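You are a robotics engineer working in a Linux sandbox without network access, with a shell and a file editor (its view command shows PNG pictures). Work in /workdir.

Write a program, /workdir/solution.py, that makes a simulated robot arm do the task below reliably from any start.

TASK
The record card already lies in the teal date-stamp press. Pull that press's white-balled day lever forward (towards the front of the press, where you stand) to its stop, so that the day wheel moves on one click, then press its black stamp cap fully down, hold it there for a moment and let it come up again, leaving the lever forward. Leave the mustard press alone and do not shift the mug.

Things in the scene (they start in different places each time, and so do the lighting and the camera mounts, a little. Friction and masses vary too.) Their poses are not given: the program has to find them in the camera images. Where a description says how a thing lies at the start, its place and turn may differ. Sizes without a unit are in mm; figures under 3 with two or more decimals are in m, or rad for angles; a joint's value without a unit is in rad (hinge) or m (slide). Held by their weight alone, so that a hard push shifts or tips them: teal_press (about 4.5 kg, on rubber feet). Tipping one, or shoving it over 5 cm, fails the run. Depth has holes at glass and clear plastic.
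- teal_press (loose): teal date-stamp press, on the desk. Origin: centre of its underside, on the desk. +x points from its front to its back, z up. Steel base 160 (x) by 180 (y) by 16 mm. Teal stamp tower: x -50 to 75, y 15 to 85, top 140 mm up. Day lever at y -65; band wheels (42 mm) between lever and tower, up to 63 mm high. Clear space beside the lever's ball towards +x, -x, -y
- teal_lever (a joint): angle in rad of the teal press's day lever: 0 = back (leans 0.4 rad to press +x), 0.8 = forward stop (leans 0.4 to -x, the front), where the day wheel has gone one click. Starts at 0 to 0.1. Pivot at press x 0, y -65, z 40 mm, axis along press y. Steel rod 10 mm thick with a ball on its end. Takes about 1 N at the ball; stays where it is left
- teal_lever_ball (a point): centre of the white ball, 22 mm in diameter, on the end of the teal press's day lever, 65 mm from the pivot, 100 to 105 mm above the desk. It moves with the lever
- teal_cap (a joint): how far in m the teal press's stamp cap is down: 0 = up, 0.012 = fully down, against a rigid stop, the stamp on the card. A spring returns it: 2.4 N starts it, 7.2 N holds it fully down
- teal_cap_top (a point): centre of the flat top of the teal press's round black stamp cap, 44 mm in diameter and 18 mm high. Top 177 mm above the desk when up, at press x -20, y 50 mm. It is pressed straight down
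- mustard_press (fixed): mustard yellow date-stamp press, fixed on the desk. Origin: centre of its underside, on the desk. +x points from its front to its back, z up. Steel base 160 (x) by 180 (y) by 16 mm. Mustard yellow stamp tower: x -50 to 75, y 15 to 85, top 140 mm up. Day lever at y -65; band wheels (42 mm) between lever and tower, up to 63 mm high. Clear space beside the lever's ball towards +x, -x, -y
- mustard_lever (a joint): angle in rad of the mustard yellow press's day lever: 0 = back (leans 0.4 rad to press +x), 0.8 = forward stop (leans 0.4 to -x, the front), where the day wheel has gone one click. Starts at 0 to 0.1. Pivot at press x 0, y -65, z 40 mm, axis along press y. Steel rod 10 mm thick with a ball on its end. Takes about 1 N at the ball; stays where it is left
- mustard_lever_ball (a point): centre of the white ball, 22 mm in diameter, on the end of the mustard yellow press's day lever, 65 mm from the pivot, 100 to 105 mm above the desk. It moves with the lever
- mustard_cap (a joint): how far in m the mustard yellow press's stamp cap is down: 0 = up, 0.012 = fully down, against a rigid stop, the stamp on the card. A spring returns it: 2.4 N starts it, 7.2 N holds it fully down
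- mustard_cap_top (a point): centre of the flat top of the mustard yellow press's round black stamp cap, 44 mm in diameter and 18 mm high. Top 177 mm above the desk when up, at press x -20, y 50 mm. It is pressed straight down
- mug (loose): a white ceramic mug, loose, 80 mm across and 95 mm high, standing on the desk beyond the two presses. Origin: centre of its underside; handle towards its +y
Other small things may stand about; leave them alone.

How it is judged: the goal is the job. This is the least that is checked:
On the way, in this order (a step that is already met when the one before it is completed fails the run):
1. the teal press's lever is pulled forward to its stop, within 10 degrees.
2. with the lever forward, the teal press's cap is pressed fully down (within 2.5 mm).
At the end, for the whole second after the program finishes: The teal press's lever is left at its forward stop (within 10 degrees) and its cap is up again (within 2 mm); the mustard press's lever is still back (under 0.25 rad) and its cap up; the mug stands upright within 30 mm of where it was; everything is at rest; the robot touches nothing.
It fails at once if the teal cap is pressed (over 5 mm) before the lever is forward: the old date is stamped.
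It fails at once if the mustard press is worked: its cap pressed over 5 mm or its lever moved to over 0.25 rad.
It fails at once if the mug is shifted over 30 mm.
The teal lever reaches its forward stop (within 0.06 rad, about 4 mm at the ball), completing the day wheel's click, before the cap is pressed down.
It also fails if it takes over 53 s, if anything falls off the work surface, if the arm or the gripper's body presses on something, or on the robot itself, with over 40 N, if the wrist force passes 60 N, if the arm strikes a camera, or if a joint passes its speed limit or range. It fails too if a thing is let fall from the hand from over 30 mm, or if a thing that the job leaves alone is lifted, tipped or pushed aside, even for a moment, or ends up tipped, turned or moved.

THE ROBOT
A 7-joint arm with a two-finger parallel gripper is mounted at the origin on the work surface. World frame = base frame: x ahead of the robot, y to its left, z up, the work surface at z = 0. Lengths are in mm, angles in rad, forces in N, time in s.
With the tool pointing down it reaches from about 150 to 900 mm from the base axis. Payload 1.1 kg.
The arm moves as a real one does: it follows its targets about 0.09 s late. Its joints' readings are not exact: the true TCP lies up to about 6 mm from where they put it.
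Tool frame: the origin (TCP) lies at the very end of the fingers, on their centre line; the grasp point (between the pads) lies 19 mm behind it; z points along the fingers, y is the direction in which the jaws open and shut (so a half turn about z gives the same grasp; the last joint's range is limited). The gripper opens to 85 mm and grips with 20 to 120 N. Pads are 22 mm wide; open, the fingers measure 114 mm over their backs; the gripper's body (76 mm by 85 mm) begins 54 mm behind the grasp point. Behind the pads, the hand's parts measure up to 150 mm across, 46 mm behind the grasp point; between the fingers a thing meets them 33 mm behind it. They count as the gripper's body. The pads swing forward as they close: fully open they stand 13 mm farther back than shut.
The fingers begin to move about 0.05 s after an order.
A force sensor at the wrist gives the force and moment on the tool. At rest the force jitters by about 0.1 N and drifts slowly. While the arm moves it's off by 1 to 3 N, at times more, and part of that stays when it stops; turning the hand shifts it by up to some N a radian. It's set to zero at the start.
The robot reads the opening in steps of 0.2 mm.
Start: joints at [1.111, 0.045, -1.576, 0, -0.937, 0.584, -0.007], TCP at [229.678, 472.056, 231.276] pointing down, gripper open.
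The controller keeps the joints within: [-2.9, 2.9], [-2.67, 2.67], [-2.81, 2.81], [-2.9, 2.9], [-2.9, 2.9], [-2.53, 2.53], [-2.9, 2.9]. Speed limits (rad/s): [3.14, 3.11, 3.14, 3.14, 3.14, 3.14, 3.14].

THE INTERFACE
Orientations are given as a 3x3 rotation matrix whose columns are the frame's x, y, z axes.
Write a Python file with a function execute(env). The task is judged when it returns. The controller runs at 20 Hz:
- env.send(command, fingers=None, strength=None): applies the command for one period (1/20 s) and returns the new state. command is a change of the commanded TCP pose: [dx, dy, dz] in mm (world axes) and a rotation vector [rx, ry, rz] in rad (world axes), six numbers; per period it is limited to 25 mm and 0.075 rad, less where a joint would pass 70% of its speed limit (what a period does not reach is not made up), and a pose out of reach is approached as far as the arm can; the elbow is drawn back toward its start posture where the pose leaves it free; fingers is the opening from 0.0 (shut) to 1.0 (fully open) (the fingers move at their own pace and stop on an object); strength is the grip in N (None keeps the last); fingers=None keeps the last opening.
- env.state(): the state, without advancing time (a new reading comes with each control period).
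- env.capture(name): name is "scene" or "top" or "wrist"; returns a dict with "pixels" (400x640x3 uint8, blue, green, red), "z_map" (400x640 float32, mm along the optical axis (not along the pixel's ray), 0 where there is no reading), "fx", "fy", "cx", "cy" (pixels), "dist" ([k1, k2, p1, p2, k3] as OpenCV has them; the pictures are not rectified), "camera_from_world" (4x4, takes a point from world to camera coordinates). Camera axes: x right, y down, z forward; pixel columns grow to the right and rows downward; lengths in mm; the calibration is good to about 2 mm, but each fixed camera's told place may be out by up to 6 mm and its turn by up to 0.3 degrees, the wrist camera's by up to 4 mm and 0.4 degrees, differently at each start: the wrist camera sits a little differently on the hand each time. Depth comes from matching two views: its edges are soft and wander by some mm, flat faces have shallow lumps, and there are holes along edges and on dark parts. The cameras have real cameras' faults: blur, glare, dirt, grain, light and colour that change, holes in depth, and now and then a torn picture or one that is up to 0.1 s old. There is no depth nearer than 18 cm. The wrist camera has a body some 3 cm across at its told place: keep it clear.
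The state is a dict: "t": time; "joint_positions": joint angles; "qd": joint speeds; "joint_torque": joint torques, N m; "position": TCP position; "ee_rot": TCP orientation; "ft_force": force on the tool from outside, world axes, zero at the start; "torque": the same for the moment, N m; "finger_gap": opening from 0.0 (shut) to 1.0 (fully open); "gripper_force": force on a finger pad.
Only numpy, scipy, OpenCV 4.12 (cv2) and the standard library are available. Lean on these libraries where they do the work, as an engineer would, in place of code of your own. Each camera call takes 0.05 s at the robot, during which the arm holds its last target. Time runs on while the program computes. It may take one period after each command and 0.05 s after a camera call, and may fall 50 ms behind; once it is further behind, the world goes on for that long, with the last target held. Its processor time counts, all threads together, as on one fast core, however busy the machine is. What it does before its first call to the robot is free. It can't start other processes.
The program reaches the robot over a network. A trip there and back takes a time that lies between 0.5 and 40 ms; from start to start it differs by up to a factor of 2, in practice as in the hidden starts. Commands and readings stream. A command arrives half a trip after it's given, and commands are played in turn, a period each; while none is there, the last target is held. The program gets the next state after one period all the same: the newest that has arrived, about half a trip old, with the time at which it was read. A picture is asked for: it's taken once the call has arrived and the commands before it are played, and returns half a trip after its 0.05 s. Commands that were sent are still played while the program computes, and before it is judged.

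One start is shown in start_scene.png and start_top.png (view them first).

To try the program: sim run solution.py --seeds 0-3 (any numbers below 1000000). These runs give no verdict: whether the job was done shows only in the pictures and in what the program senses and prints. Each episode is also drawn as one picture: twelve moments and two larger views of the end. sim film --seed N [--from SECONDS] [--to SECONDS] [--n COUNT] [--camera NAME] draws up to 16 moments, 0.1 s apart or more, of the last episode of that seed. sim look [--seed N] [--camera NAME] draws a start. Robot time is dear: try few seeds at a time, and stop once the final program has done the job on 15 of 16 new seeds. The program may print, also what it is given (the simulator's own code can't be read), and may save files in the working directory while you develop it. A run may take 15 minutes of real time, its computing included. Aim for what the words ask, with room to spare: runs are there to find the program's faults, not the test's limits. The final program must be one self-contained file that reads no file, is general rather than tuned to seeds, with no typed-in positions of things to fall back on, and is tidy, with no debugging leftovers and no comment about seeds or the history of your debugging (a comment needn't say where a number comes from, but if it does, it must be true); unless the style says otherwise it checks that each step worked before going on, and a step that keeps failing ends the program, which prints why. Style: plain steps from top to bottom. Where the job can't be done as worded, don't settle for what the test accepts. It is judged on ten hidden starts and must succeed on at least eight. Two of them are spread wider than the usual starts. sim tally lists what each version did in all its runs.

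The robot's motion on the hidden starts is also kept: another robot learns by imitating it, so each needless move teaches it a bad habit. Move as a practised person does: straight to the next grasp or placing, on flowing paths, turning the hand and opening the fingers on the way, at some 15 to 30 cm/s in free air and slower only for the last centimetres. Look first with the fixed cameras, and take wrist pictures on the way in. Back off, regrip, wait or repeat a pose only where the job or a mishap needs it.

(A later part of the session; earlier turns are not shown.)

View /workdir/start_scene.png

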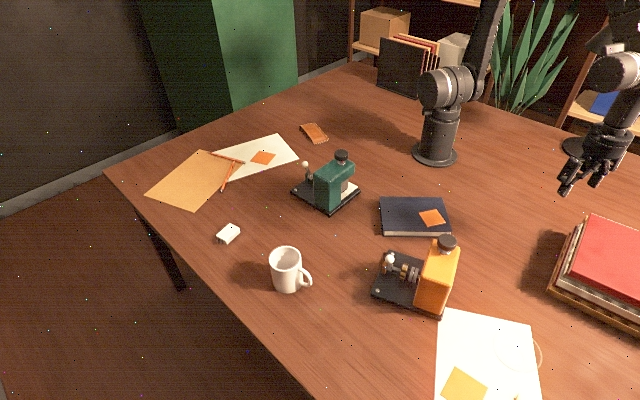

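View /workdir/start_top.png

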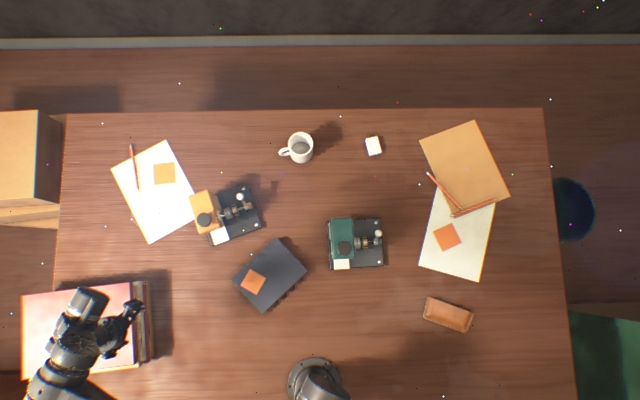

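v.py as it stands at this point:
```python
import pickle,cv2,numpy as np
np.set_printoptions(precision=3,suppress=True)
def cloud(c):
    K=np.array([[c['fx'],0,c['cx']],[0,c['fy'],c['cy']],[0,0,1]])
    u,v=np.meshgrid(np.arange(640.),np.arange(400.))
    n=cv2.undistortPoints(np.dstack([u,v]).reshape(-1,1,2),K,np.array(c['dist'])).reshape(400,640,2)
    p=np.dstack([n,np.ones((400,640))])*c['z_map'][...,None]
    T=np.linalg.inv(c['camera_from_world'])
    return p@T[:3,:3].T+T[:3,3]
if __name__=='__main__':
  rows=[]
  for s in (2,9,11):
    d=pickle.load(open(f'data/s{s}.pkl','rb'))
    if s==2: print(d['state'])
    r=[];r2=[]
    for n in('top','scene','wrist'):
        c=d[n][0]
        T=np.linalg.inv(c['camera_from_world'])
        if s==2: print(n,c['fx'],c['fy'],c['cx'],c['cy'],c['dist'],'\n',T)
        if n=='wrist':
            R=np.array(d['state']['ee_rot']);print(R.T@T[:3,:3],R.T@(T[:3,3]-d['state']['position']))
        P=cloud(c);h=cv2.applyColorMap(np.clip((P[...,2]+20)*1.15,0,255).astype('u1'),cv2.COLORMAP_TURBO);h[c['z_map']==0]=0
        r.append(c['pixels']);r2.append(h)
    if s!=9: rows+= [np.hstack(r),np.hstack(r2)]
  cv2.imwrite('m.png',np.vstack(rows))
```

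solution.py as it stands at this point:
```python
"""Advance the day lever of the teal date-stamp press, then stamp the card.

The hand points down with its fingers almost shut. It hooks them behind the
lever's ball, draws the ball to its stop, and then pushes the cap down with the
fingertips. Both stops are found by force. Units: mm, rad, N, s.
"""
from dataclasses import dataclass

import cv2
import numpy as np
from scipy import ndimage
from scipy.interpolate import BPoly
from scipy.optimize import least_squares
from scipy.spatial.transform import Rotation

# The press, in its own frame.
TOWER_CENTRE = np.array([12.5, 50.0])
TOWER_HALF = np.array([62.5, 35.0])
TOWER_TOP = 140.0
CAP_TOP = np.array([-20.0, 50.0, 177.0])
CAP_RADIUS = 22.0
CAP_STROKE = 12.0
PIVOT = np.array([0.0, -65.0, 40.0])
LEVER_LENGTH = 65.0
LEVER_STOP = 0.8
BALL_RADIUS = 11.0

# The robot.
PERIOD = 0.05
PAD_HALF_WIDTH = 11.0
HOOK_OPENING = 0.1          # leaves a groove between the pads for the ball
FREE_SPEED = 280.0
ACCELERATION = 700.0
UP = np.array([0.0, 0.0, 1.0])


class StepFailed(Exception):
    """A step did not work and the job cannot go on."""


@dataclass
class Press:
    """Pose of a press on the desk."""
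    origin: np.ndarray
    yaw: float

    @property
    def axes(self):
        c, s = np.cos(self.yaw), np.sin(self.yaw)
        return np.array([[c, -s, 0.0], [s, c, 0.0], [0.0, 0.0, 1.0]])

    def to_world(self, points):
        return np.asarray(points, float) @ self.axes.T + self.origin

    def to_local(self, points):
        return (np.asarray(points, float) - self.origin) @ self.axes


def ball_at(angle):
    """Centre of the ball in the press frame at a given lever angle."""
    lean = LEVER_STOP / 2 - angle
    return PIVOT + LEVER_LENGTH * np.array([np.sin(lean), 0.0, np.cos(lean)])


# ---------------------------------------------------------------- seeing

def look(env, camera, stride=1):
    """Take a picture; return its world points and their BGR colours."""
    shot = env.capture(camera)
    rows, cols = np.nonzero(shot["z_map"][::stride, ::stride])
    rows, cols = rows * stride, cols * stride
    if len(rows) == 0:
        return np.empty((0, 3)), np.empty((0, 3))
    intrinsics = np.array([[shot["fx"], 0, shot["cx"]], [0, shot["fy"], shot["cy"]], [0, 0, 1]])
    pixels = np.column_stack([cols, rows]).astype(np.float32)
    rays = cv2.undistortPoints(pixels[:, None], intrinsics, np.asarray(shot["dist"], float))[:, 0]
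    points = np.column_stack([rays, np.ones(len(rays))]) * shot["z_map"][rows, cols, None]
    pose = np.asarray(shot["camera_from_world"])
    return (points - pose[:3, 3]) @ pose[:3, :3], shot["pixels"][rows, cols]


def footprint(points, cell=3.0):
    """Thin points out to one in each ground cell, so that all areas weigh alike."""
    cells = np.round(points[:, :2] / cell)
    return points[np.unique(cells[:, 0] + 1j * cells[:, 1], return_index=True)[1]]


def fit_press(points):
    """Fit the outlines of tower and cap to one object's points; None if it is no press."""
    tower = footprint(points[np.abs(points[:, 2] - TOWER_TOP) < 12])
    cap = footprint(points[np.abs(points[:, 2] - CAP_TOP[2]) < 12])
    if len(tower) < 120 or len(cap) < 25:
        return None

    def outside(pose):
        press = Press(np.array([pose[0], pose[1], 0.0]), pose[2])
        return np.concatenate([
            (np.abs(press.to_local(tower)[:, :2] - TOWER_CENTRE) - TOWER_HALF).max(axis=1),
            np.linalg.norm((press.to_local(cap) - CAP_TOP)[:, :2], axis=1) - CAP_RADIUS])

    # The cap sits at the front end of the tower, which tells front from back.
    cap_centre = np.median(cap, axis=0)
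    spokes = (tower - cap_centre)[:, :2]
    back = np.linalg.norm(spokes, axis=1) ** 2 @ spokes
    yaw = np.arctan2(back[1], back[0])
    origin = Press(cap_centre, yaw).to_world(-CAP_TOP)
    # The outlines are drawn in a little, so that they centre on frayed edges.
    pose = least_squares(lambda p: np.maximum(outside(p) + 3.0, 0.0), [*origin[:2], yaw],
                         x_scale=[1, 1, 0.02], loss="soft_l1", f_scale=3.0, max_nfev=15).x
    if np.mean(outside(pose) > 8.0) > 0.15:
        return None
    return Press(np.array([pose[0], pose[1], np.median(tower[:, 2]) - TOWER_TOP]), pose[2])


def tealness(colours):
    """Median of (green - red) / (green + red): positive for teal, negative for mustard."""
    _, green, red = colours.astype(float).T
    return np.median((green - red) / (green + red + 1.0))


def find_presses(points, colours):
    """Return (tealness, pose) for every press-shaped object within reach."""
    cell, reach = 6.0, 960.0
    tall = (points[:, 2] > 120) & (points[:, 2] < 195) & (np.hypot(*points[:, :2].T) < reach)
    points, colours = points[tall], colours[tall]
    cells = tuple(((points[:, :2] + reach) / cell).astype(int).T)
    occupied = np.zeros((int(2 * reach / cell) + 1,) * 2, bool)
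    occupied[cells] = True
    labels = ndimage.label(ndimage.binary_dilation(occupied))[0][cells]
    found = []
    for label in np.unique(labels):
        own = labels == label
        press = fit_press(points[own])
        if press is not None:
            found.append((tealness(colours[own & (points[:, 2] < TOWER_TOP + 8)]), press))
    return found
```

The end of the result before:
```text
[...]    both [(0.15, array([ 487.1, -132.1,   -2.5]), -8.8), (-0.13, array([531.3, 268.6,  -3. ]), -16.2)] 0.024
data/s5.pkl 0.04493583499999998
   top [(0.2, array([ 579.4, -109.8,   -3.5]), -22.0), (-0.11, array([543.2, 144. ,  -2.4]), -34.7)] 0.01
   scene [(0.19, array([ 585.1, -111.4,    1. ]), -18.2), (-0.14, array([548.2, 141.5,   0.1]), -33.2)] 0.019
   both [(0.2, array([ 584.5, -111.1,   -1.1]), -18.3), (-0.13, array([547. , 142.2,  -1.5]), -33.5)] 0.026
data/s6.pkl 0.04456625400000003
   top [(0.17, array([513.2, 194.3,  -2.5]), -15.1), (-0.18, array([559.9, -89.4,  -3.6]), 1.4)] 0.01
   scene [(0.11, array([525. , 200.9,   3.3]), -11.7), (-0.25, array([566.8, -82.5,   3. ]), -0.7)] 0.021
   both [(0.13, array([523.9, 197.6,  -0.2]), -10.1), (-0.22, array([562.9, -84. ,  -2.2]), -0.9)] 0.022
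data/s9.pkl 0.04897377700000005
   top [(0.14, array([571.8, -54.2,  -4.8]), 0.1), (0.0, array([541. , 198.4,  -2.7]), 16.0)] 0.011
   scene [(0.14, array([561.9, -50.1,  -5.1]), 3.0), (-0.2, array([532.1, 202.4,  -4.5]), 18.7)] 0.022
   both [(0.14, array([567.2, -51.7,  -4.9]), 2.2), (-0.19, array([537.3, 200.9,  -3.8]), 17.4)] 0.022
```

```bash
cd /workdir; python3 - <<'E'
s=open('solution.py').read()
s=s.replace('"""Median of (green','"""Mean of (green').replace('np.median((green','np.mean((green')
s+='''

def find_teal_press(env):
    """Locate the teal press with the fixed cameras: both together, else either alone."""
    for _ in range(4):
        views = [look(env, "scene"), look(env, "top")]
        merged = [np.vstack(part) for part in zip(*views)]
        for view in [merged, *views]:
            teal, press = max(find_presses(*view), key=lambda f: f[0], default=(0.0, None))
            if teal > 0.03:
                return press
    raise StepFailed("the fixed cameras do not show a teal press")


def find_ball(local):
    """Centre of the lever's ball among points in the press frame; None if not seen."""
    arm = local - PIVOT
    near = local[(np.abs(arm[:, 1]) < 28) & (np.abs(arm[:, 0]) < 55)
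                 & (local[:, 2] > 96) & (local[:, 2] < 124)]
    if len(near) < 25:
        return None
    guess = np.median(near, axis=0) - 0.7 * BALL_RADIUS * UP
    fit = least_squares(lambda c: np.linalg.norm(near - c, axis=1) - BALL_RADIUS, guess,
                        loss="cauchy", max_nfev=20)
    on_lever = abs(np.linalg.norm(fit.x - PIVOT) - LEVER_LENGTH) < 8
    return fit.x if on_lever and np.median(np.abs(fit.fun)) < 2.0 else None


def inspect(env, rough):
    """Measure the press with the wrist camera: pose, ball centre (press frame), cap travel."""
    for _ in range(6):
        points, colours = look(env, "wrist", stride=2)
        local = rough.to_local(points)
        own = ((np.abs(local[:, :2] - TOWER_CENTRE) < TOWER_HALF + 30).all(axis=1)
               & (local[:, 2] > 120))
        press = fit_press(points[own])
        if press is None or tealness(colours[own]) < -0.02:
            continue
        ball = find_ball(press.to_local(points))
        if ball is not None:
            heights = press.to_local(points[own])[:, 2]
            return press, ball, CAP_TOP[2] - np.median(heights[heights > 160])
    raise StepFailed("the wrist camera does not show the teal press and its ball")


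# ---------------------------------------------------------------- moving

class Arm:
    """Streams TCP targets for a hand that points down."""

    def __init__(self, env):
        self.env = env
        self.state = env.state()
        self.target = self.position
        self.rotation = Rotation.from_matrix(self.state["ee_rot"])
        self.speed = 0.0

    @property
    def position(self):
        return np.array(self.state["position"], float)

    @property
    def force(self):
        return np.array(self.state["ft_force"], float)

    def step(self, target, turn=np.zeros(3)):
        move = target - self.target
        self.state = self.env.send([*move, *turn], fingers=HOOK_OPENING)
        self.target = target
        self.rotation = Rotation.from_rotvec(turn) * self.rotation
        self.speed = np.linalg.norm(move) / PERIOD

    def hold(self, seconds):
        for _ in range(round(seconds / PERIOD)):
            self.step(self.target)

    def glide(self, controls, speed=FREE_SPEED, end_speed=0.0, yaw=None, force_limit=20.0):
        """Follow a Bezier curve from the present target, turning to yaw on the way."""
        path = BPoly(np.vstack([self.target, controls])[:, None], [0, 1])(np.linspace(0, 1, 200))
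        legs = np.linalg.norm(np.diff(path, axis=0), axis=1)
        along = np.concatenate([[0.0], np.cumsum(legs)])
        bend = np.linalg.norm(np.gradient(np.gradient(path, along, axis=0), along, axis=0), axis=1)
        # Squared speed: capped in bends and at both ends, then limited by the acceleration.
        square = np.minimum(speed ** 2, ACCELERATION / np.maximum(bend, 1e-9))
        square[0], square[-1] = self.speed ** 2, end_speed ** 2
        pace = np.sqrt((square + 2 * ACCELERATION * np.abs(along - along[:, None])).min(axis=1))
        times = np.concatenate([[0.0], np.cumsum(2 * legs / (pace[1:] + pace[:-1]))])
        ticks = np.linspace(0, times[-1], int(np.ceil(times[-1] / PERIOD)) + 1)
        marks = CubicHermiteSpline(times, along, pace)(ticks)

        turn = np.zeros(3)
        if yaw is not None:
            turn = (Rotation.from_euler("xz", [np.pi, yaw]) * self.rotation.inv()).as_rotvec()
        start_force = self.force
        for mark, share in zip(marks[1:], np.diff(marks) / along[-1]):
            self.step(np.array([np.interp(mark, along, axis) for axis in path.T]), share * turn)
            if np.linalg.norm(self.force - start_force) > force_limit:
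                raise StepFailed("the hand met something in its way")

    def push(self, direction, speed, distance, force, free_force):
        """Creep along direction until resisted by force; False if distance runs out first."""
        for _ in range(int(distance / (speed * PERIOD))):
            if (free_force - self.force) @ direction > force:
                self.speed = 0.0
                return True
            self.step(self.target + direction * speed * PERIOD)
        return False


# ---------------------------------------------------------------- the job

def pull_lever(arm, press, ball):
    """Hook the fingers behind the ball and draw it forward; True if the stop was felt."""
    forward = -press.axes[:, 0]
    height = ball_at(0.0)[2] - 10
    reach = BALL_RADIUS + PAD_HALF_WIDTH - 1
    touch, stop = ball[0] + reach, ball_at(LEVER_STOP)[0] + reach

    def at(x, lift=0.0):
        return press.to_world([x, ball[1], height + lift])

    arm.glide([at(touch + 22, 90), at(touch + 24, 10), at(touch + 24), at(touch + 6)], end_speed=60)
    free_force = arm.force
    arm.glide([at(stop + 7)], speed=60, end_speed=12)
    return arm.push(forward, 12, 20, 5.0, free_force)


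def press_cap(arm, press):
    here = press.to_local(arm.target)
    arm.glide(press.to_world([here + [20, 0, 0], here + [15, 0, 70], here + [0, 0, 150],
                              CAP_TOP + 55 * UP, CAP_TOP + 6 * UP]), end_speed=40)
    free_force = arm.force
    arm.glide([press.to_world(CAP_TOP - 6 * UP)], speed=40, end_speed=10)
    ok = arm.push(-UP, 10, 18, 11.0, free_force)
    arm.hold(0.7)
    return ok


def do_job(env):
    press = find_teal_press(env)
    arm = Arm(env)
    view = press.to_world([5, -35, 230])
    arm.glide([view], yaw=press.yaw)
    arm.hold(0.15)
    press, ball, cap = inspect(env, press)
    print(press, ball, cap)
    if not pull_lever(arm, press, ball):
        raise StepFailed("no stop")
    print(press_cap(arm, press))
    arm.glide(press.to_world([CAP_TOP + 35 * UP, CAP_TOP + [-25, -15, 55]]))
    arm.hold(0.15)
    print(inspect(env, press))


def execute(env):
    try:
        do_job(env)
    except StepFailed as reason:
        print(f"Stopped: {reason}.")
'''
s=s.replace('import BPoly','import BPoly, CubicHermiteSpline')
open('solution.py','w').write(s)
E
cat > wrap.txt <<'E'

_exec=execute
def execute(env):
    import pickle
    L={'steps':[],'shots':[]}
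    class W:
        def state(s): return env.state()
        def send(s,c,**k):
            r=env.send(c,**k);L['steps'].append((c,r));return r
        def capture(s,n):
            r=env.capture(n);L['shots'].append((n,len(L['steps']),r));return r
    L['s0']=env.state()
    try: _exec(W())
    finally: pickle.dump(L,open('data/last.pkl','wb'))
E
cat > go.sh <<'E'
cat solution.py wrap.txt > dev.py
for s in "$@"; do sim run dev.py --seeds $s; mv data/last.pkl data/r$s.pkl; done
E
cat > tr.py <<'E'
import pickle,sys,numpy as np,cv2
from v import cloud
np.set_printoptions(precision=1,suppress=True,linewidth=200)
L=pickle.load(open(f'data/r{sys.argv[1]}.pkl','rb'))
p=np.array(L['s0']['position'])
for c,r in L['steps']:
    p=p+c[:3]
    print(f"{r['t']:.2f} v{np.linalg.norm(c[:3])*20:4.0f}",r['position'],p-r['position'],r['ft_force'],f"{r['finger_gap']:.3f}")
R=[]
for n,i,c in L['shots']:
    if n=='wrist':
        P=cloud(c);h=cv2.applyColorMap(np.clip((P[...,2]+20)*1.15,0,255).astype('u1'),cv2.COLORMAP_TURBO);h[c['z_map']==0]=0
        R.append(np.hstack([c['pixels'],h]))
cv2.imwrite('m.png',np.vstack([R[0],R[-1]]))
E
bash go.sh 2; python3 tr.py 2; ls pics
```

View /workdir/m.png

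```text
seed 2: ran (9.72 s)
  peaks (forces smoothed over 0.04 s; joint_speed as a share of its limit): {'wrist_N': 12.22, 'joint_speed': 0.2}
  printed:
    Press(origin=array([538.5749483 , 274.69853762,   1.44460439]), yaw=np.float64(-0.44669284974094087)) [ 21.1610346  -64.2238248  102.22056875] -0.3821084626853235
    True
    (Press(origin=array([538.67883546, 274.95577234,   2.04600902]), yaw=np.float64(-0.43369473281920834)), array([-26.84161242, -65.44868086, 101.02832033]), np.float64(-0.44704083671709327))
seed 2 drawn, picture: /workdir/pics/film_8_2.png
1 run
0.17 v  17 [229.5 471.7 230.6] [ 0.7 -0.5 -0. ] [-0.  -0.1  0.1] 0.999
0.23 v  50 [229.5 471.7 230.6] [ 2.7 -2.  -0. ] [-0.5  0.4 -0. ] 0.960
0.28 v  84 [230.2 471.4 230.7] [ 5.3 -4.2 -0.2] [-0.7 -0.4 -0. ] 0.883
0.33 v 118 [232.4 470.3 231.1] [ 7.8 -6.6 -0.7] [-1.2  0.4 -0.3] 0.804
0.38 v 151 [236.2 468.1 231.7] [10.1 -9.  -1.4] [-1.5  0.4 -1.8] 0.720
0.42 v 185 [241.3 464.6 231.9] [ 12.4 -10.9  -1.7] [-1.6 -0.2 -1.5] 0.634
0.47 v 218 [247.8 459.8 231.9] [ 14.7 -12.7  -1.8] [ 0.2  1.6 -1.2] 0.544
0.53 v 252 [255.5 454.  231.8] [ 17.1 -14.4  -1.8] [-0.5 -0.3 -0.4] 0.453
0.57 v 274 [264.5 447.3 231.6] [ 19.1 -15.9  -1.8] [0.1 1.4 0.9] 0.361
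0.62 v 274 [274.6 439.8 231.5] [ 19.9 -16.5  -1.9] [-1.8  1.4  1. ] 0.269
0.68 v 274 [285.5 431.7 231.4] [ 20.  -16.6  -1.9] [-0.   1.4 -0.8] 0.174
0.72 v 274 [296.7 423.4 231.3] [ 19.9 -16.5  -2. ] [-0.3 -0.5  1. ] 0.106
0.78 v 274 [307.8 415.1 231.2] [ 19.8 -16.4  -2. ] [-0.3 -1.4  1.1] 0.099
0.82 v 274 [318.8 406.7 231.1] [ 19.7 -16.2  -2.1] [1.  0.2 2.3] 0.099
0.88 v 274 [329.5 398.1 231.1] [ 20.  -15.7  -2.3] [ 2.8 -0.6  1.1] 0.099
0.93 v 274 [340.  389.2 231.1] [ 20.6 -15.   -2.4] [-0.2 -0.3  1.7] 0.099
0.97 v 274 [350.2 380.2 230.6] [ 21.4 -14.2  -2.1] [-0.3  0.2  3.3] 0.099
1.02 v 274 [360.6 371.5 230.1] [ 22.  -13.7  -1.7] [ 0.4 -0.5  1.3] 0.099
1.07 v 274 [371.4 363.2 229.8] [ 22.1 -13.6  -1.6] [-0.6 -1.5  0.5] 0.099
1.12 v 274 [382.7 355.4 229.7] [ 21.9 -14.   -1.6] [0.1 0.  0.8] 0.099
1.18 v 274 [393.8 347.4 229.6] [ 21.8 -14.2  -1.7] [-1.8 -1.  -0.3] 0.099
1.23 v 274 [404.7 339.3 229.5] [ 21.8 -14.2  -1.7] [-1.8 -2.4  0.3] 0.099
1.27 v 274 [415.7 331.1 229.3] [ 21.9 -14.3  -1.7] [-1.6 -2.6  1.6] 0.099
1.32 v 274 [426.6 323.  229.2] [ 21.9 -14.3  -1.7] [-0.6 -2.1 -1.7] 0.099
1.38 v 274 [437.6 314.8 229. ] [ 22.  -14.4  -1.8] [-0.6 -1.9 -2.1] 0.099
1.43 v 274 [448.5 306.7 228.9] [ 22.  -14.4  -1.8] [ 0.  -1.9 -2.9] 0.099
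1.48 v 274 [459.5 298.6 228.7] [ 22.  -14.5  -1.8] [ 1.2  0.3 -2.9] 0.099
1.52 v 274 [470.5 290.4 228.6] [ 22.1 -14.5  -1.8] [ 1.2  0.4 -3.1] 0.099
1.57 v 252 [481.4 282.3 228.5] [ 21.2 -13.9  -1.8] [-0.9  1.3  0.4] 0.099
1.62 v 218 [492.1 274.4 228.3] [ 19.3 -12.5  -1.8] [ 1.3 -0.8 -1.6] 0.099
1.68 v 185 [502.  267.  228.1] [ 16.8 -10.7  -1.7] [ 0.9 -0.1 -0.7] 0.099
1.73 v 151 [510.7 260.6 227.9] [14.1 -8.7 -1.6] [ 0.7 -1.8 -1.4] 0.099
1.77 v 118 [518.  255.1 227.7] [11.6 -6.7 -1.4] [ 0.4 -1.  -0.7] 0.099
1.82 v  84 [523.9 250.7 227.5] [ 9.  -4.8 -1.3] [ 1.5 -0.1 -1.6] 0.099
1.88 v  50 [528.5 247.3 227.4] [ 6.5 -3.  -1.2] [ 0.2 -1.1  0.9] 0.099
1.93 v  17 [531.7 245.1 227.4] [ 3.9 -1.2 -1.2] [-1.2 -0.8  0.4] 0.099
1.98 v   0 [533.8 244.  227.4] [ 1.9 -0.2 -1.2] [-0.5  0.2 -0.7] 0.099
2.02 v   0 [534.7 243.8 227.3] [ 1.   0.  -1.1] [-0.1  0.2 -0.1] 0.099
2.08 v   0 [534.9 243.9 227.3] [ 0.8 -0.1 -1.1] [-0.  -0.2 -0.3] 0.099
2.19 v  17 [535.1 244.1 227.2] [ 0.8 -0.8 -1.6] [-0.3 -0.   0.1] 0.099
2.24 v  51 [535.3 244.2 227.1] [ 1.7 -2.7 -2.9] [-0.6  0.   0.2] 0.099
2.29 v  85 [535.8 243.9 226.6] [ 3.  -5.2 -5. ] [-0.1  0.6 -0.2] 0.099
2.34 v 118 [537.  242.4 225.8] [ 4.2 -7.7 -7.9] [-0.6  0.6  0.4] 0.099
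2.39 v 152 [539.5 239.8 224.2] [  4.5  -9.8 -11.6] [-1.7  0.8  0.9] 0.099
2.44 v 186 [543.2 236.  220.9] [  4.2 -11.5 -15. ] [-1.5  0.2  0.9] 0.099
2.49 v 220 [546.6 230.9 215.3] [  4.4 -12.3 -17.9] [-0.9  0.2  0.8] 0.099
2.54 v 254 [549.9 224.9 207.6] [  4.9 -12.5 -20.6] [-0.1  0.2  1.7] 0.099
2.59 v 275 [553.3 218.5 198. ] [  5.  -11.9 -23. ] [-0.   0.7  1.2] 0.099
2.64 v 275 [556.8 212.  186.7] [  4.6 -10.3 -24.1] [-0.3 -1.  -0.2] 0.099
2.69 v 275 [560.  206.  174.1] [  3.9  -8.4 -24.4] [-1.  -0.9 -0.8] 0.099
2.74 v 268 [562.6 200.7 160.8] [  3.2  -6.3 -24. ] [ 0.9  0.9 -1.5] 0.099
2.79 v 236 [564.6 196.5 147.4] [  2.3  -4.2 -22.1] [ 0.  -0.6 -3.5] 0.099
2.84 v 202 [565.9 193.4 134.4] [  1.4  -2.4 -19.2] [-0.2 -0.3 -1.9] 0.099
2.89 v 168 [566.4 191.3 122.7] [  0.5  -0.8 -15.8] [-1.7  0.6 -1.2] 0.099
2.94 v 135 [566.4 190.2 112.6] [ -0.6   0.4 -12.5] [-0.   0.1 -0.8] 0.099
2.99 v 101 [565.8 190.  104.6] [-1.9  1.5 -9. ] [ 0.6 -0.6 -0.4] 0.099
3.04 v  78 [564.8 189.7  98.5] [-3.4  2.9 -5.6] [ 1.  -1.3 -0.1] 0.099
3.09 v  86 [563.1 190.   94.5] [-5.4  4.3 -2.9] [ 0.4 -0.2  0.1] 0.099
3.14 v  76 [560.4 191.3  91.1] [-6.1  4.7  0.2] [ 0.2 -1.2  0. ] 0.099
3.19 v  59 [556.9 193.   89.1] [-5.3  4.2  2.3] [-0.4 -0.6 -0.4] 0.099
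3.24 v  59 [553.9 195.1  88.7] [-4.9  3.4  2.6] [-0.1 -1.3 -0.7] 0.099
3.29 v  59 [551.7 197.1  89.5] [-5.4  2.7  1.8] [ 0.9 -2.2 -0.5] 0.099
3.34 v  59 [549.9 199.   90.6] [-6.3  2.1  0.7] [ 1.8 -1.5  0.9] 0.099
3.39 v  59 [547.6 200.5  91.5] [-6.7  1.8 -0.2] [ 1.  -1.4  1.4] 0.099
3.44 v  59 [545.1 202.   92.1] [-6.8  1.6 -0.8] [ 1.1 -0.5  2.1] 0.099
3.49 v  59 [542.5 203.4  92.5] [-6.9  1.5 -1.2] [ 1.  -0.5  1.7] 0.099
3.54 v  59 [539.8 204.7  92.7] [-6.7  1.5 -1.4] [2.9 0.1 1.8] 0.099
3.59 v  59 [536.8 205.9  92.7] [-6.4  1.5 -1.4] [ 1.6 -0.3  1.8] 0.099
3.64 v  59 [533.8 207.1  92.5] [-6.1  1.6 -1.2] [ 1.2 -1.   2. ] 0.099
3.69 v  59 [530.8 208.3  92.4] [-5.8  1.7 -1.1] [ 1.1 -0.7  1.7] 0.099
3.74 v  59 [527.9 209.5  92.2] [-5.5  1.8 -0.9] [ 1.3 -0.7  0.9] 0.099
3.79 v  59 [525.  210.7  92.1] [-5.3  1.8 -0.8] [0.7 0.3 1.4] 0.099
3.84 v  59 [522.2 211.9  92. ] [-5.2  1.9 -0.7] [0.5 0.3 1.9] 0.099
3.89 v  56 [519.5 213.1  92. ] [-5.   1.8 -0.7] [1.1 0.7 1. ] 0.099
3.94 v  29 [516.8 214.4  91.9] [-3.6  1.3 -0.6] [ 2.1  1.  -0.2] 0.099
3.99 v  12 [514.5 215.3  91.8] [-1.8  0.6 -0.5] [ 1.5  0.9 -1.3] 0.099
4.04 v  12 [512.9 215.9  91.7] [-0.8  0.2 -0.4] [ 1.8 -0.4 -1.5] 0.099
4.09 v  12 [512.2 216.2  91.7] [-0.6  0.2 -0.4] [ 1.4 -0.6 -1.1] 0.099
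4.14 v  12 [511.8 216.4  91.7] [-0.8  0.3 -0.4] [ 0.8 -0.5 -0.8] 0.099
4.19 v  12 [511.5 216.6  91.7] [-1.   0.3 -0.4] [ 0.9 -0.4 -0.7] 0.099
4.24 v  12 [511.1 216.8  91.7] [-1.1  0.4 -0.4] [ 1.1 -0.7 -1. ] 0.099
4.29 v  12 [510.6 217.   91.7] [-1.1  0.4 -0.4] [ 1.3 -0.3 -1.1] 0.099
4.34 v  12 [510.1 217.3  91.8] [-1.2  0.4 -0.5] [ 1.5 -0.6 -1. ] 0.099
4.39 v  12 [509.7 217.5  91.8] [-1.3  0.4 -0.5] [ 2.2 -2.  -1.7] 0.099
4.44 v  12 [509.5 217.8  91.8] [-1.7  0.4 -0.5] [ 4.2 -3.4 -2.7] 0.099
4.49 v  12 [509.4 217.8  91.9] [-2.1  0.7 -0.6] [ 5.2 -3.6 -3. ] 0.099
4.54 v  17 [509.3 217.8  91.9] [-1.2  0.3 -0.5] [ 6.2 -4.5 -3.9] 0.099
4.59 v  50 [509.3 217.8  91.9] [ 0.9 -0.7  0.2] [ 6.3 -4.  -4.1] 0.099
4.64 v  78 [509.3 217.8  91.9] [ 3.5 -1.9  2.9] [ 5.9 -3.4 -3.8] 0.099
4.69 v 109 [509.9 217.4  92.6] [ 5.1 -2.5  7.1] [ 1.6 -0.1 -0.8] 0.099
4.74 v 143 [510.1 216.1  95.2] [ 6.5 -1.8 11.5] [ 0.2 -0.6  0. ] 0.099
4.79 v 177 [511.5 215.1  99.5] [ 6.3 -0.7 15.9] [ 0.6  0.7 -1.5] 0.099
4.84 v 211 [513.6 214.5 106.1] [ 5.   0.6 19.8] [ 0.6  1.6 -1.5] 0.099
4.89 v 245 [515.5 214.6 115.2] [ 3.6  2.3 22.8] [ 0.3 -1.7 -0.7] 0.099
4.94 v 272 [517.1 215.3 126.5] [ 2.4  4.8 24.8] [ 0.1 -0.6 -1.7] 0.099
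4.99 v 275 [518.6 216.5 139.4] [ 1.2  8.  24.9] [-1.2 -2.  -3.6] 0.099
5.04 v 270 [519.8 219.3 153.1] [ 0.5 11.  23.4] [-2.7 -0.9 -0.9] 0.099
5.09 v 250 [520.8 223.7 166.5] [ 0.2 13.3 20.4] [ 0.5 -1.9 -2.6] 0.099
5.14 v 233 [521.8 229.6 179. ] [ 0.3 14.9 16.8] [-1.5 -1.9 -0.2] 0.099
5.19 v 220 [523.  236.5 190.1] [ 0.4 16.3 12.8] [ 0.6 -0.8 -2.5] 0.099
5.24 v 212 [524.3 244.3 200.5] [ 0.8 17.3  8. ] [ 0.3 -0.1 -0.2] 0.099
5.29 v 206 [526.  252.8 208.8] [ 1.  18.1  3.6] [-0.8  0.4 -0.6] 0.099
5.34 v 203 [527.7 261.8 214.9] [ 1.5 18.8 -0.2] [-0.2 -0.   0.1] 0.099
5.39 v 199 [529.1 270.9 218.7] [ 2.4 19.3 -3.4] [-0.9  1.9 -0.2] 0.099
5.44 v 193 [530.4 280.1 220.6] [ 3.5 19.5 -6.3] [-1.3  0.1  1.1] 0.099
5.49 v 183 [532.5 289.6 220.8] [ 3.7 18.4 -9.2] [-1.3  0.3  0.3] 0.099
5.54 v 170 [534.9 298.8 219.5] [  3.3  16.4 -11.7] [-2.   0.1  1.5] 0.099
5.59 v 154 [537.3 307.2 216.6] [  2.6  13.8 -13.7] [-1.6  2.1  1.4] 0.099
5.64 v 140 [539.3 314.6 212. ] [  1.8  10.4 -14.7] [0.2 1.5 0.1] 0.099
5.69 v 123 [540.3 320.3 206. ] [  1.5   7.1 -14.4] [ 1.2  0.8 -0.4] 0.099
5.74 v  90 [540.4 324.  199.4] [  1.7   4.3 -12.1] [ 0.6 -0.8 -0.3] 0.099
5.79 v  56 [541.8 326.8 194.2] [ 0.4  1.6 -9.7] [ 0.4  1.  -0.8] 0.099
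5.84 v  36 [542.9 328.3 190.2] [-0.8  0.1 -7.5] [-0.1  0.3  0.6] 0.099
5.89 v  36 [543.1 328.6 187.1] [-0.9 -0.1 -6.3] [ 0.4 -1.2  0. ] 0.099
5.94 v  36 [542.9 328.5 184.8] [-0.8 -0.  -5.8] [-0.7 -0.7 -0.2] 0.099
5.99 v  36 [542.9 328.5 183. ] [-0.8 -0.  -5.8] [-0.2 -0.1 -0.1] 0.099
6.04 v  36 [542.9 328.5 181.2] [-0.8 -0.  -5.8] [-0.5  0.5  1.6] 0.099
6.09 v  36 [543.  328.5 179.5] [-0.8 -0.1 -5.8] [-1.3 -0.5  2.9] 0.099
6.14 v  23 [543.  328.5 177.7] [-0.8 -0.1 -5.2] [-1.1 -0.5  3.4] 0.099
6.19 v  10 [543.  328.5 175.9] [-0.8 -0.1 -4. ] [-0.8 -0.3  4.1] 0.099
6.24 v  10 [543.  328.5 174.6] [-0.8 -0.1 -3.2] [-0.6 -0.9  4.6] 0.099
6.29 v  10 [543.  328.6 173.7] [-0.8 -0.1 -2.8] [ 0.1 -1.4  4.9] 0.099
6.34 v  10 [542.9 328.6 173.1] [-0.8 -0.1 -2.7] [ 0.3 -1.4  5.2] 0.099
6.39 v  10 [542.9 328.6 172.6] [-0.8 -0.2 -2.6] [ 0.2 -2.   4.9] 0.099
6.44 v  10 [542.9 328.6 172. ] [-0.8 -0.2 -2.6] [ 0.4 -1.8  5.8] 0.099
6.49 v  10 [542.9 328.6 171.6] [-0.8 -0.2 -2.6] [ 0.2 -2.   6.1] 0.099
6.54 v  10 [542.9 328.6 171.1] [-0.8 -0.2 -2.7] [ 0.5 -2.3  6. ] 0.099
6.59 v  10 [542.9 328.6 170.7] [-0.8 -0.2 -2.7] [-0.  -2.3  6.1] 0.099
6.64 v  10 [542.9 328.6 170.2] [-0.8 -0.2 -2.8] [-0.5 -2.3  6.2] 0.099
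6.69 v  10 [543.  328.6 169.7] [-0.8 -0.2 -2.8] [-0.1 -2.1  6.2] 0.099
6.74 v  10 [543.  328.6 169.3] [-0.8 -0.2 -2.8] [ 0.3 -2.1  6.6] 0.099
6.79 v  10 [543.  328.6 169. ] [-0.9 -0.2 -3.1] [-0.8 -2.4 11.8] 0.099
6.84 v   0 [543.  328.6 169. ] [-0.9 -0.2 -3.1] [-1.2 -2.6 12.1] 0.099
6.89 v   0 [543.  328.6 169. ] [-0.9 -0.2 -3.1] [-1.2 -2.8 12.1] 0.099
6.94 v   0 [543.  328.6 169. ] [-0.9 -0.2 -3.1] [-1.4 -2.7 12. ] 0.099
6.99 v   0 [543.  328.6 169. ] [-0.9 -0.2 -3.1] [-1.5 -2.8 12.1] 0.099
7.04 v   0 [543.  328.6 169. ] [-0.9 -0.2 -3.1] [-1.4 -3.  11.9] 0.099
7.09 v   0 [543.  328.6 169. ] [-0.9 -0.2 -3.1] [-1.4 -2.8 11.9] 0.099
7.14 v   0 [543.  328.6 169. ] [-0.9 -0.2 -3.1] [-1.2 -2.8 12. ] 0.099
7.19 v   0 [543.  328.6 169. ] [-0.9 -0.2 -3.1] [-1.2 -2.9 12. ] 0.099
7.24 v   0 [543.  328.6 169. ] [-0.9 -0.2 -3.1] [-1.3 -2.9 12. ] 0.099
7.29 v   0 [543.  328.6 169. ] [-0.9 -0.2 -3.1] [-1.4 -2.8 12. ] 0.099
7.34 v   0 [543.  328.6 169. ] [-0.9 -0.2 -3.1] [-1.6 -2.8 11.8] 0.099
7.39 v   0 [543.  328.6 169. ] [-0.9 -0.2 -3.1] [-1.5 -2.8 12. ] 0.099
7.44 v   0 [543.  328.6 169. ] [-0.9 -0.2 -3.1] [-1.4 -2.8 12. ] 0.099
7.49 v   0 [543.  328.6 169. ] [-0.9 -0.2 -3.1] [-1.4 -2.8 12.1] 0.099
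7.54 v  16 [543.  328.6 169. ] [-0.9 -0.2 -2.3] [-1.4 -2.8 11.9] 0.099
7.59 v  47 [543.  328.6 169. ] [-0.9 -0.2  0.1] [-1.5 -2.7 12.1] 0.099
7.64 v  78 [543.  328.6 169. ] [-1.  -0.2  4. ] [-1.2 -2.7 11.9] 0.099
7.69 v 110 [543.  328.6 169.1] [-1.4 -0.2  9.4] [-0.9 -2.5  8. ] 0.099
7.74 v 141 [542.9 328.6 170.3] [-2.1 -0.3 15.1] [ 2.  -1.9  4.6] 0.099
7.79 v 172 [542.7 328.6 174.1] [-3.6 -0.5 19.7] [ 3.5 -1.4  3.3] 0.099
7.84 v 203 [541.4 328.4 180.6] [-5.3 -0.5 23. ] [ 0.5 -2.1 -0.5] 0.099
7.89 v 203 [537.7 327.4 189.1] [-5.9  0.1 23.7] [-1.5 -2.2 -0.1] 0.099
7.94 v 172 [534.2 327.1 199.2] [-7.  -0.1 20.8] [-1.5 -0.5 -0.7] 0.099
7.99 v 141 [530.8 327.3 209.7] [-8.2 -0.7 15.7] [-1.6  1.3  1.2] 0.099
8.04 v 110 [526.9 327.4 218.9] [-8.2 -1.2 10.2] [-1.1  0.9  0.8] 0.099
8.09 v  78 [523.2 327.8 226.8] [-7.5 -1.8  4.8] [-0.9  0.3  2.8] 0.099
8.14 v  47 [520.3 328.2 232.8] [-6.6 -2.5  0.2] [-0.4 -0.1  1.8] 0.099
8.19 v  16 [517.8 328.2 236.1] [-4.7 -2.5 -2.7] [ 0.3 -0.5  1.2] 0.099
8.24 v   0 [515.7 327.8 237.2] [-2.6 -2.1 -3.7] [-0.5  0.1  0.2] 0.099
8.29 v   0 [514.5 327.4 236.7] [-1.4 -1.7 -3.3] [-0.9  0.1  0.1] 0.099
8.34 v   0 [513.9 327.  236. ] [-0.8 -1.3 -2.5] [-0.2 -0.   0.1] 0.099
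film_8_2.png
look_1.png
look_10.png
look_11.png
look_12.png
look_2.png
look_3.png
look_4.png
look_5.png
look_6.png
look_7.png
look_8.png
look_9.png
```

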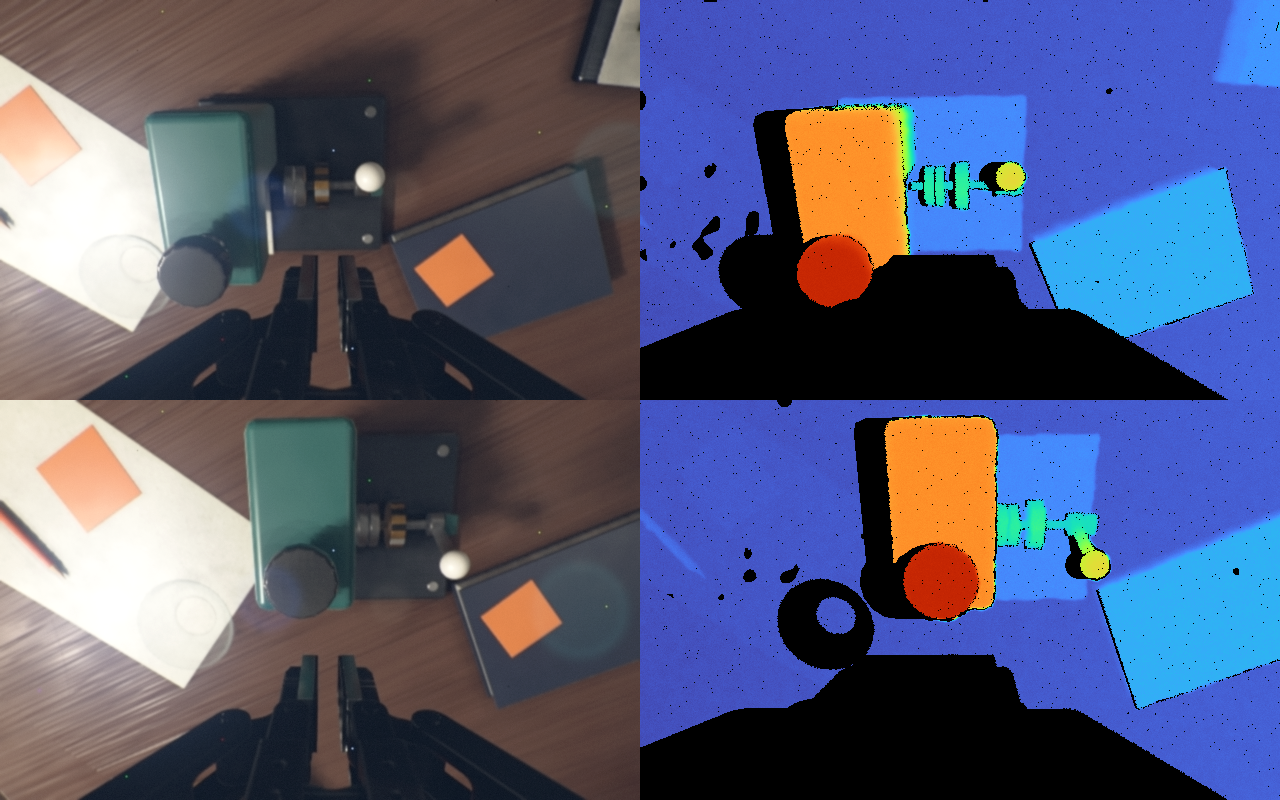

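View /workdir/pics/film_8_2.png

```bash
cd /workdir; sim film --seed 2 --from 2.9 --to 7.2 --n 12 --camera wrist | tee o.txt; cp $(grep -o '/workdir.*png' o.txt) m.png
```

View /workdir/m.png

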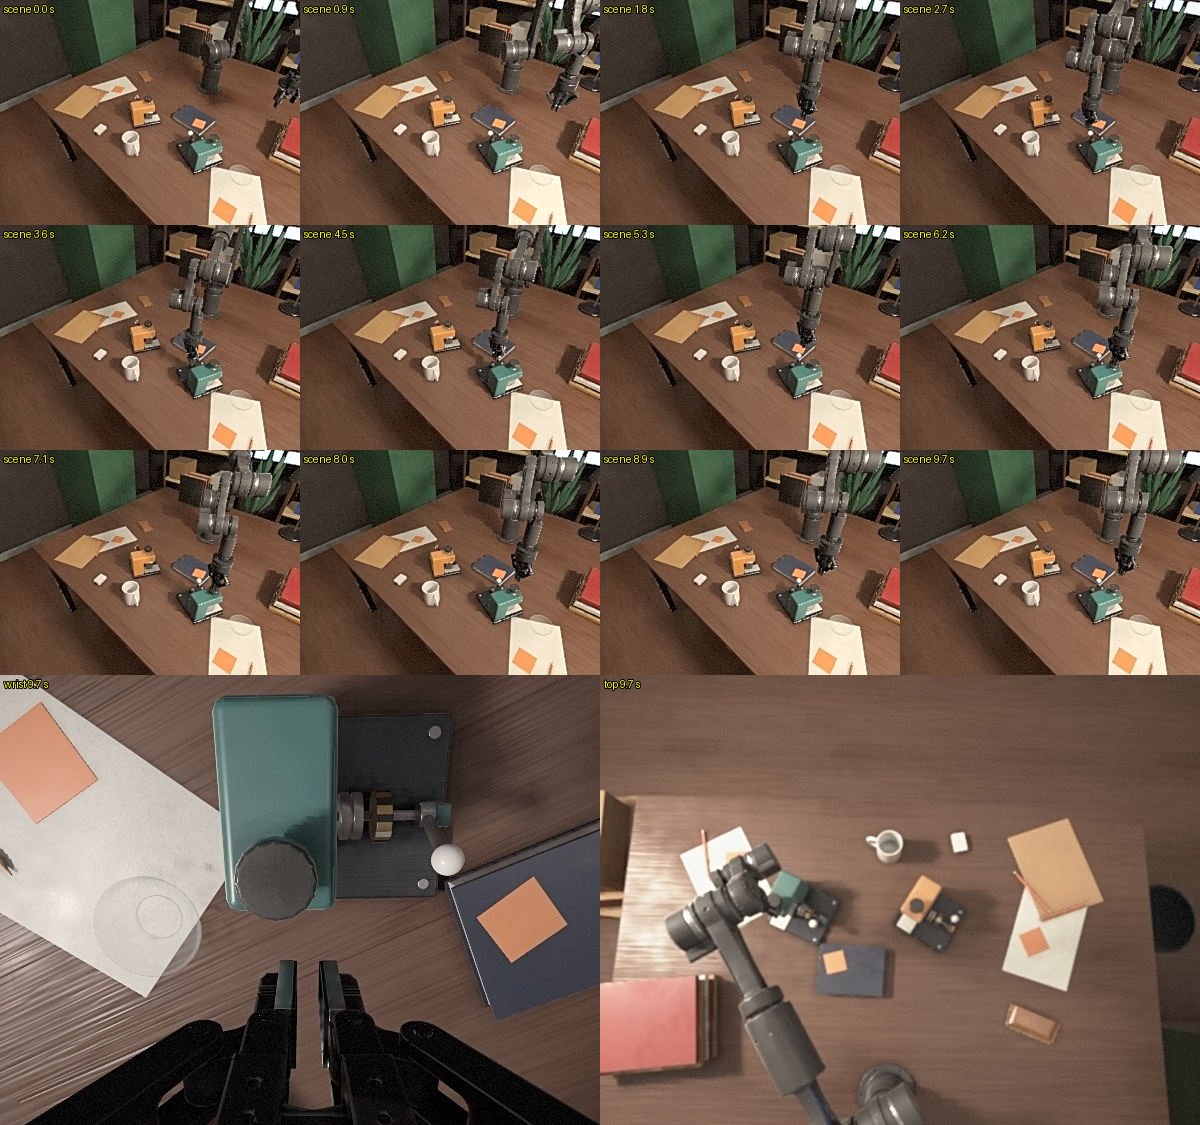

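```text
picture: /workdir/pics/part_0_2.png
```

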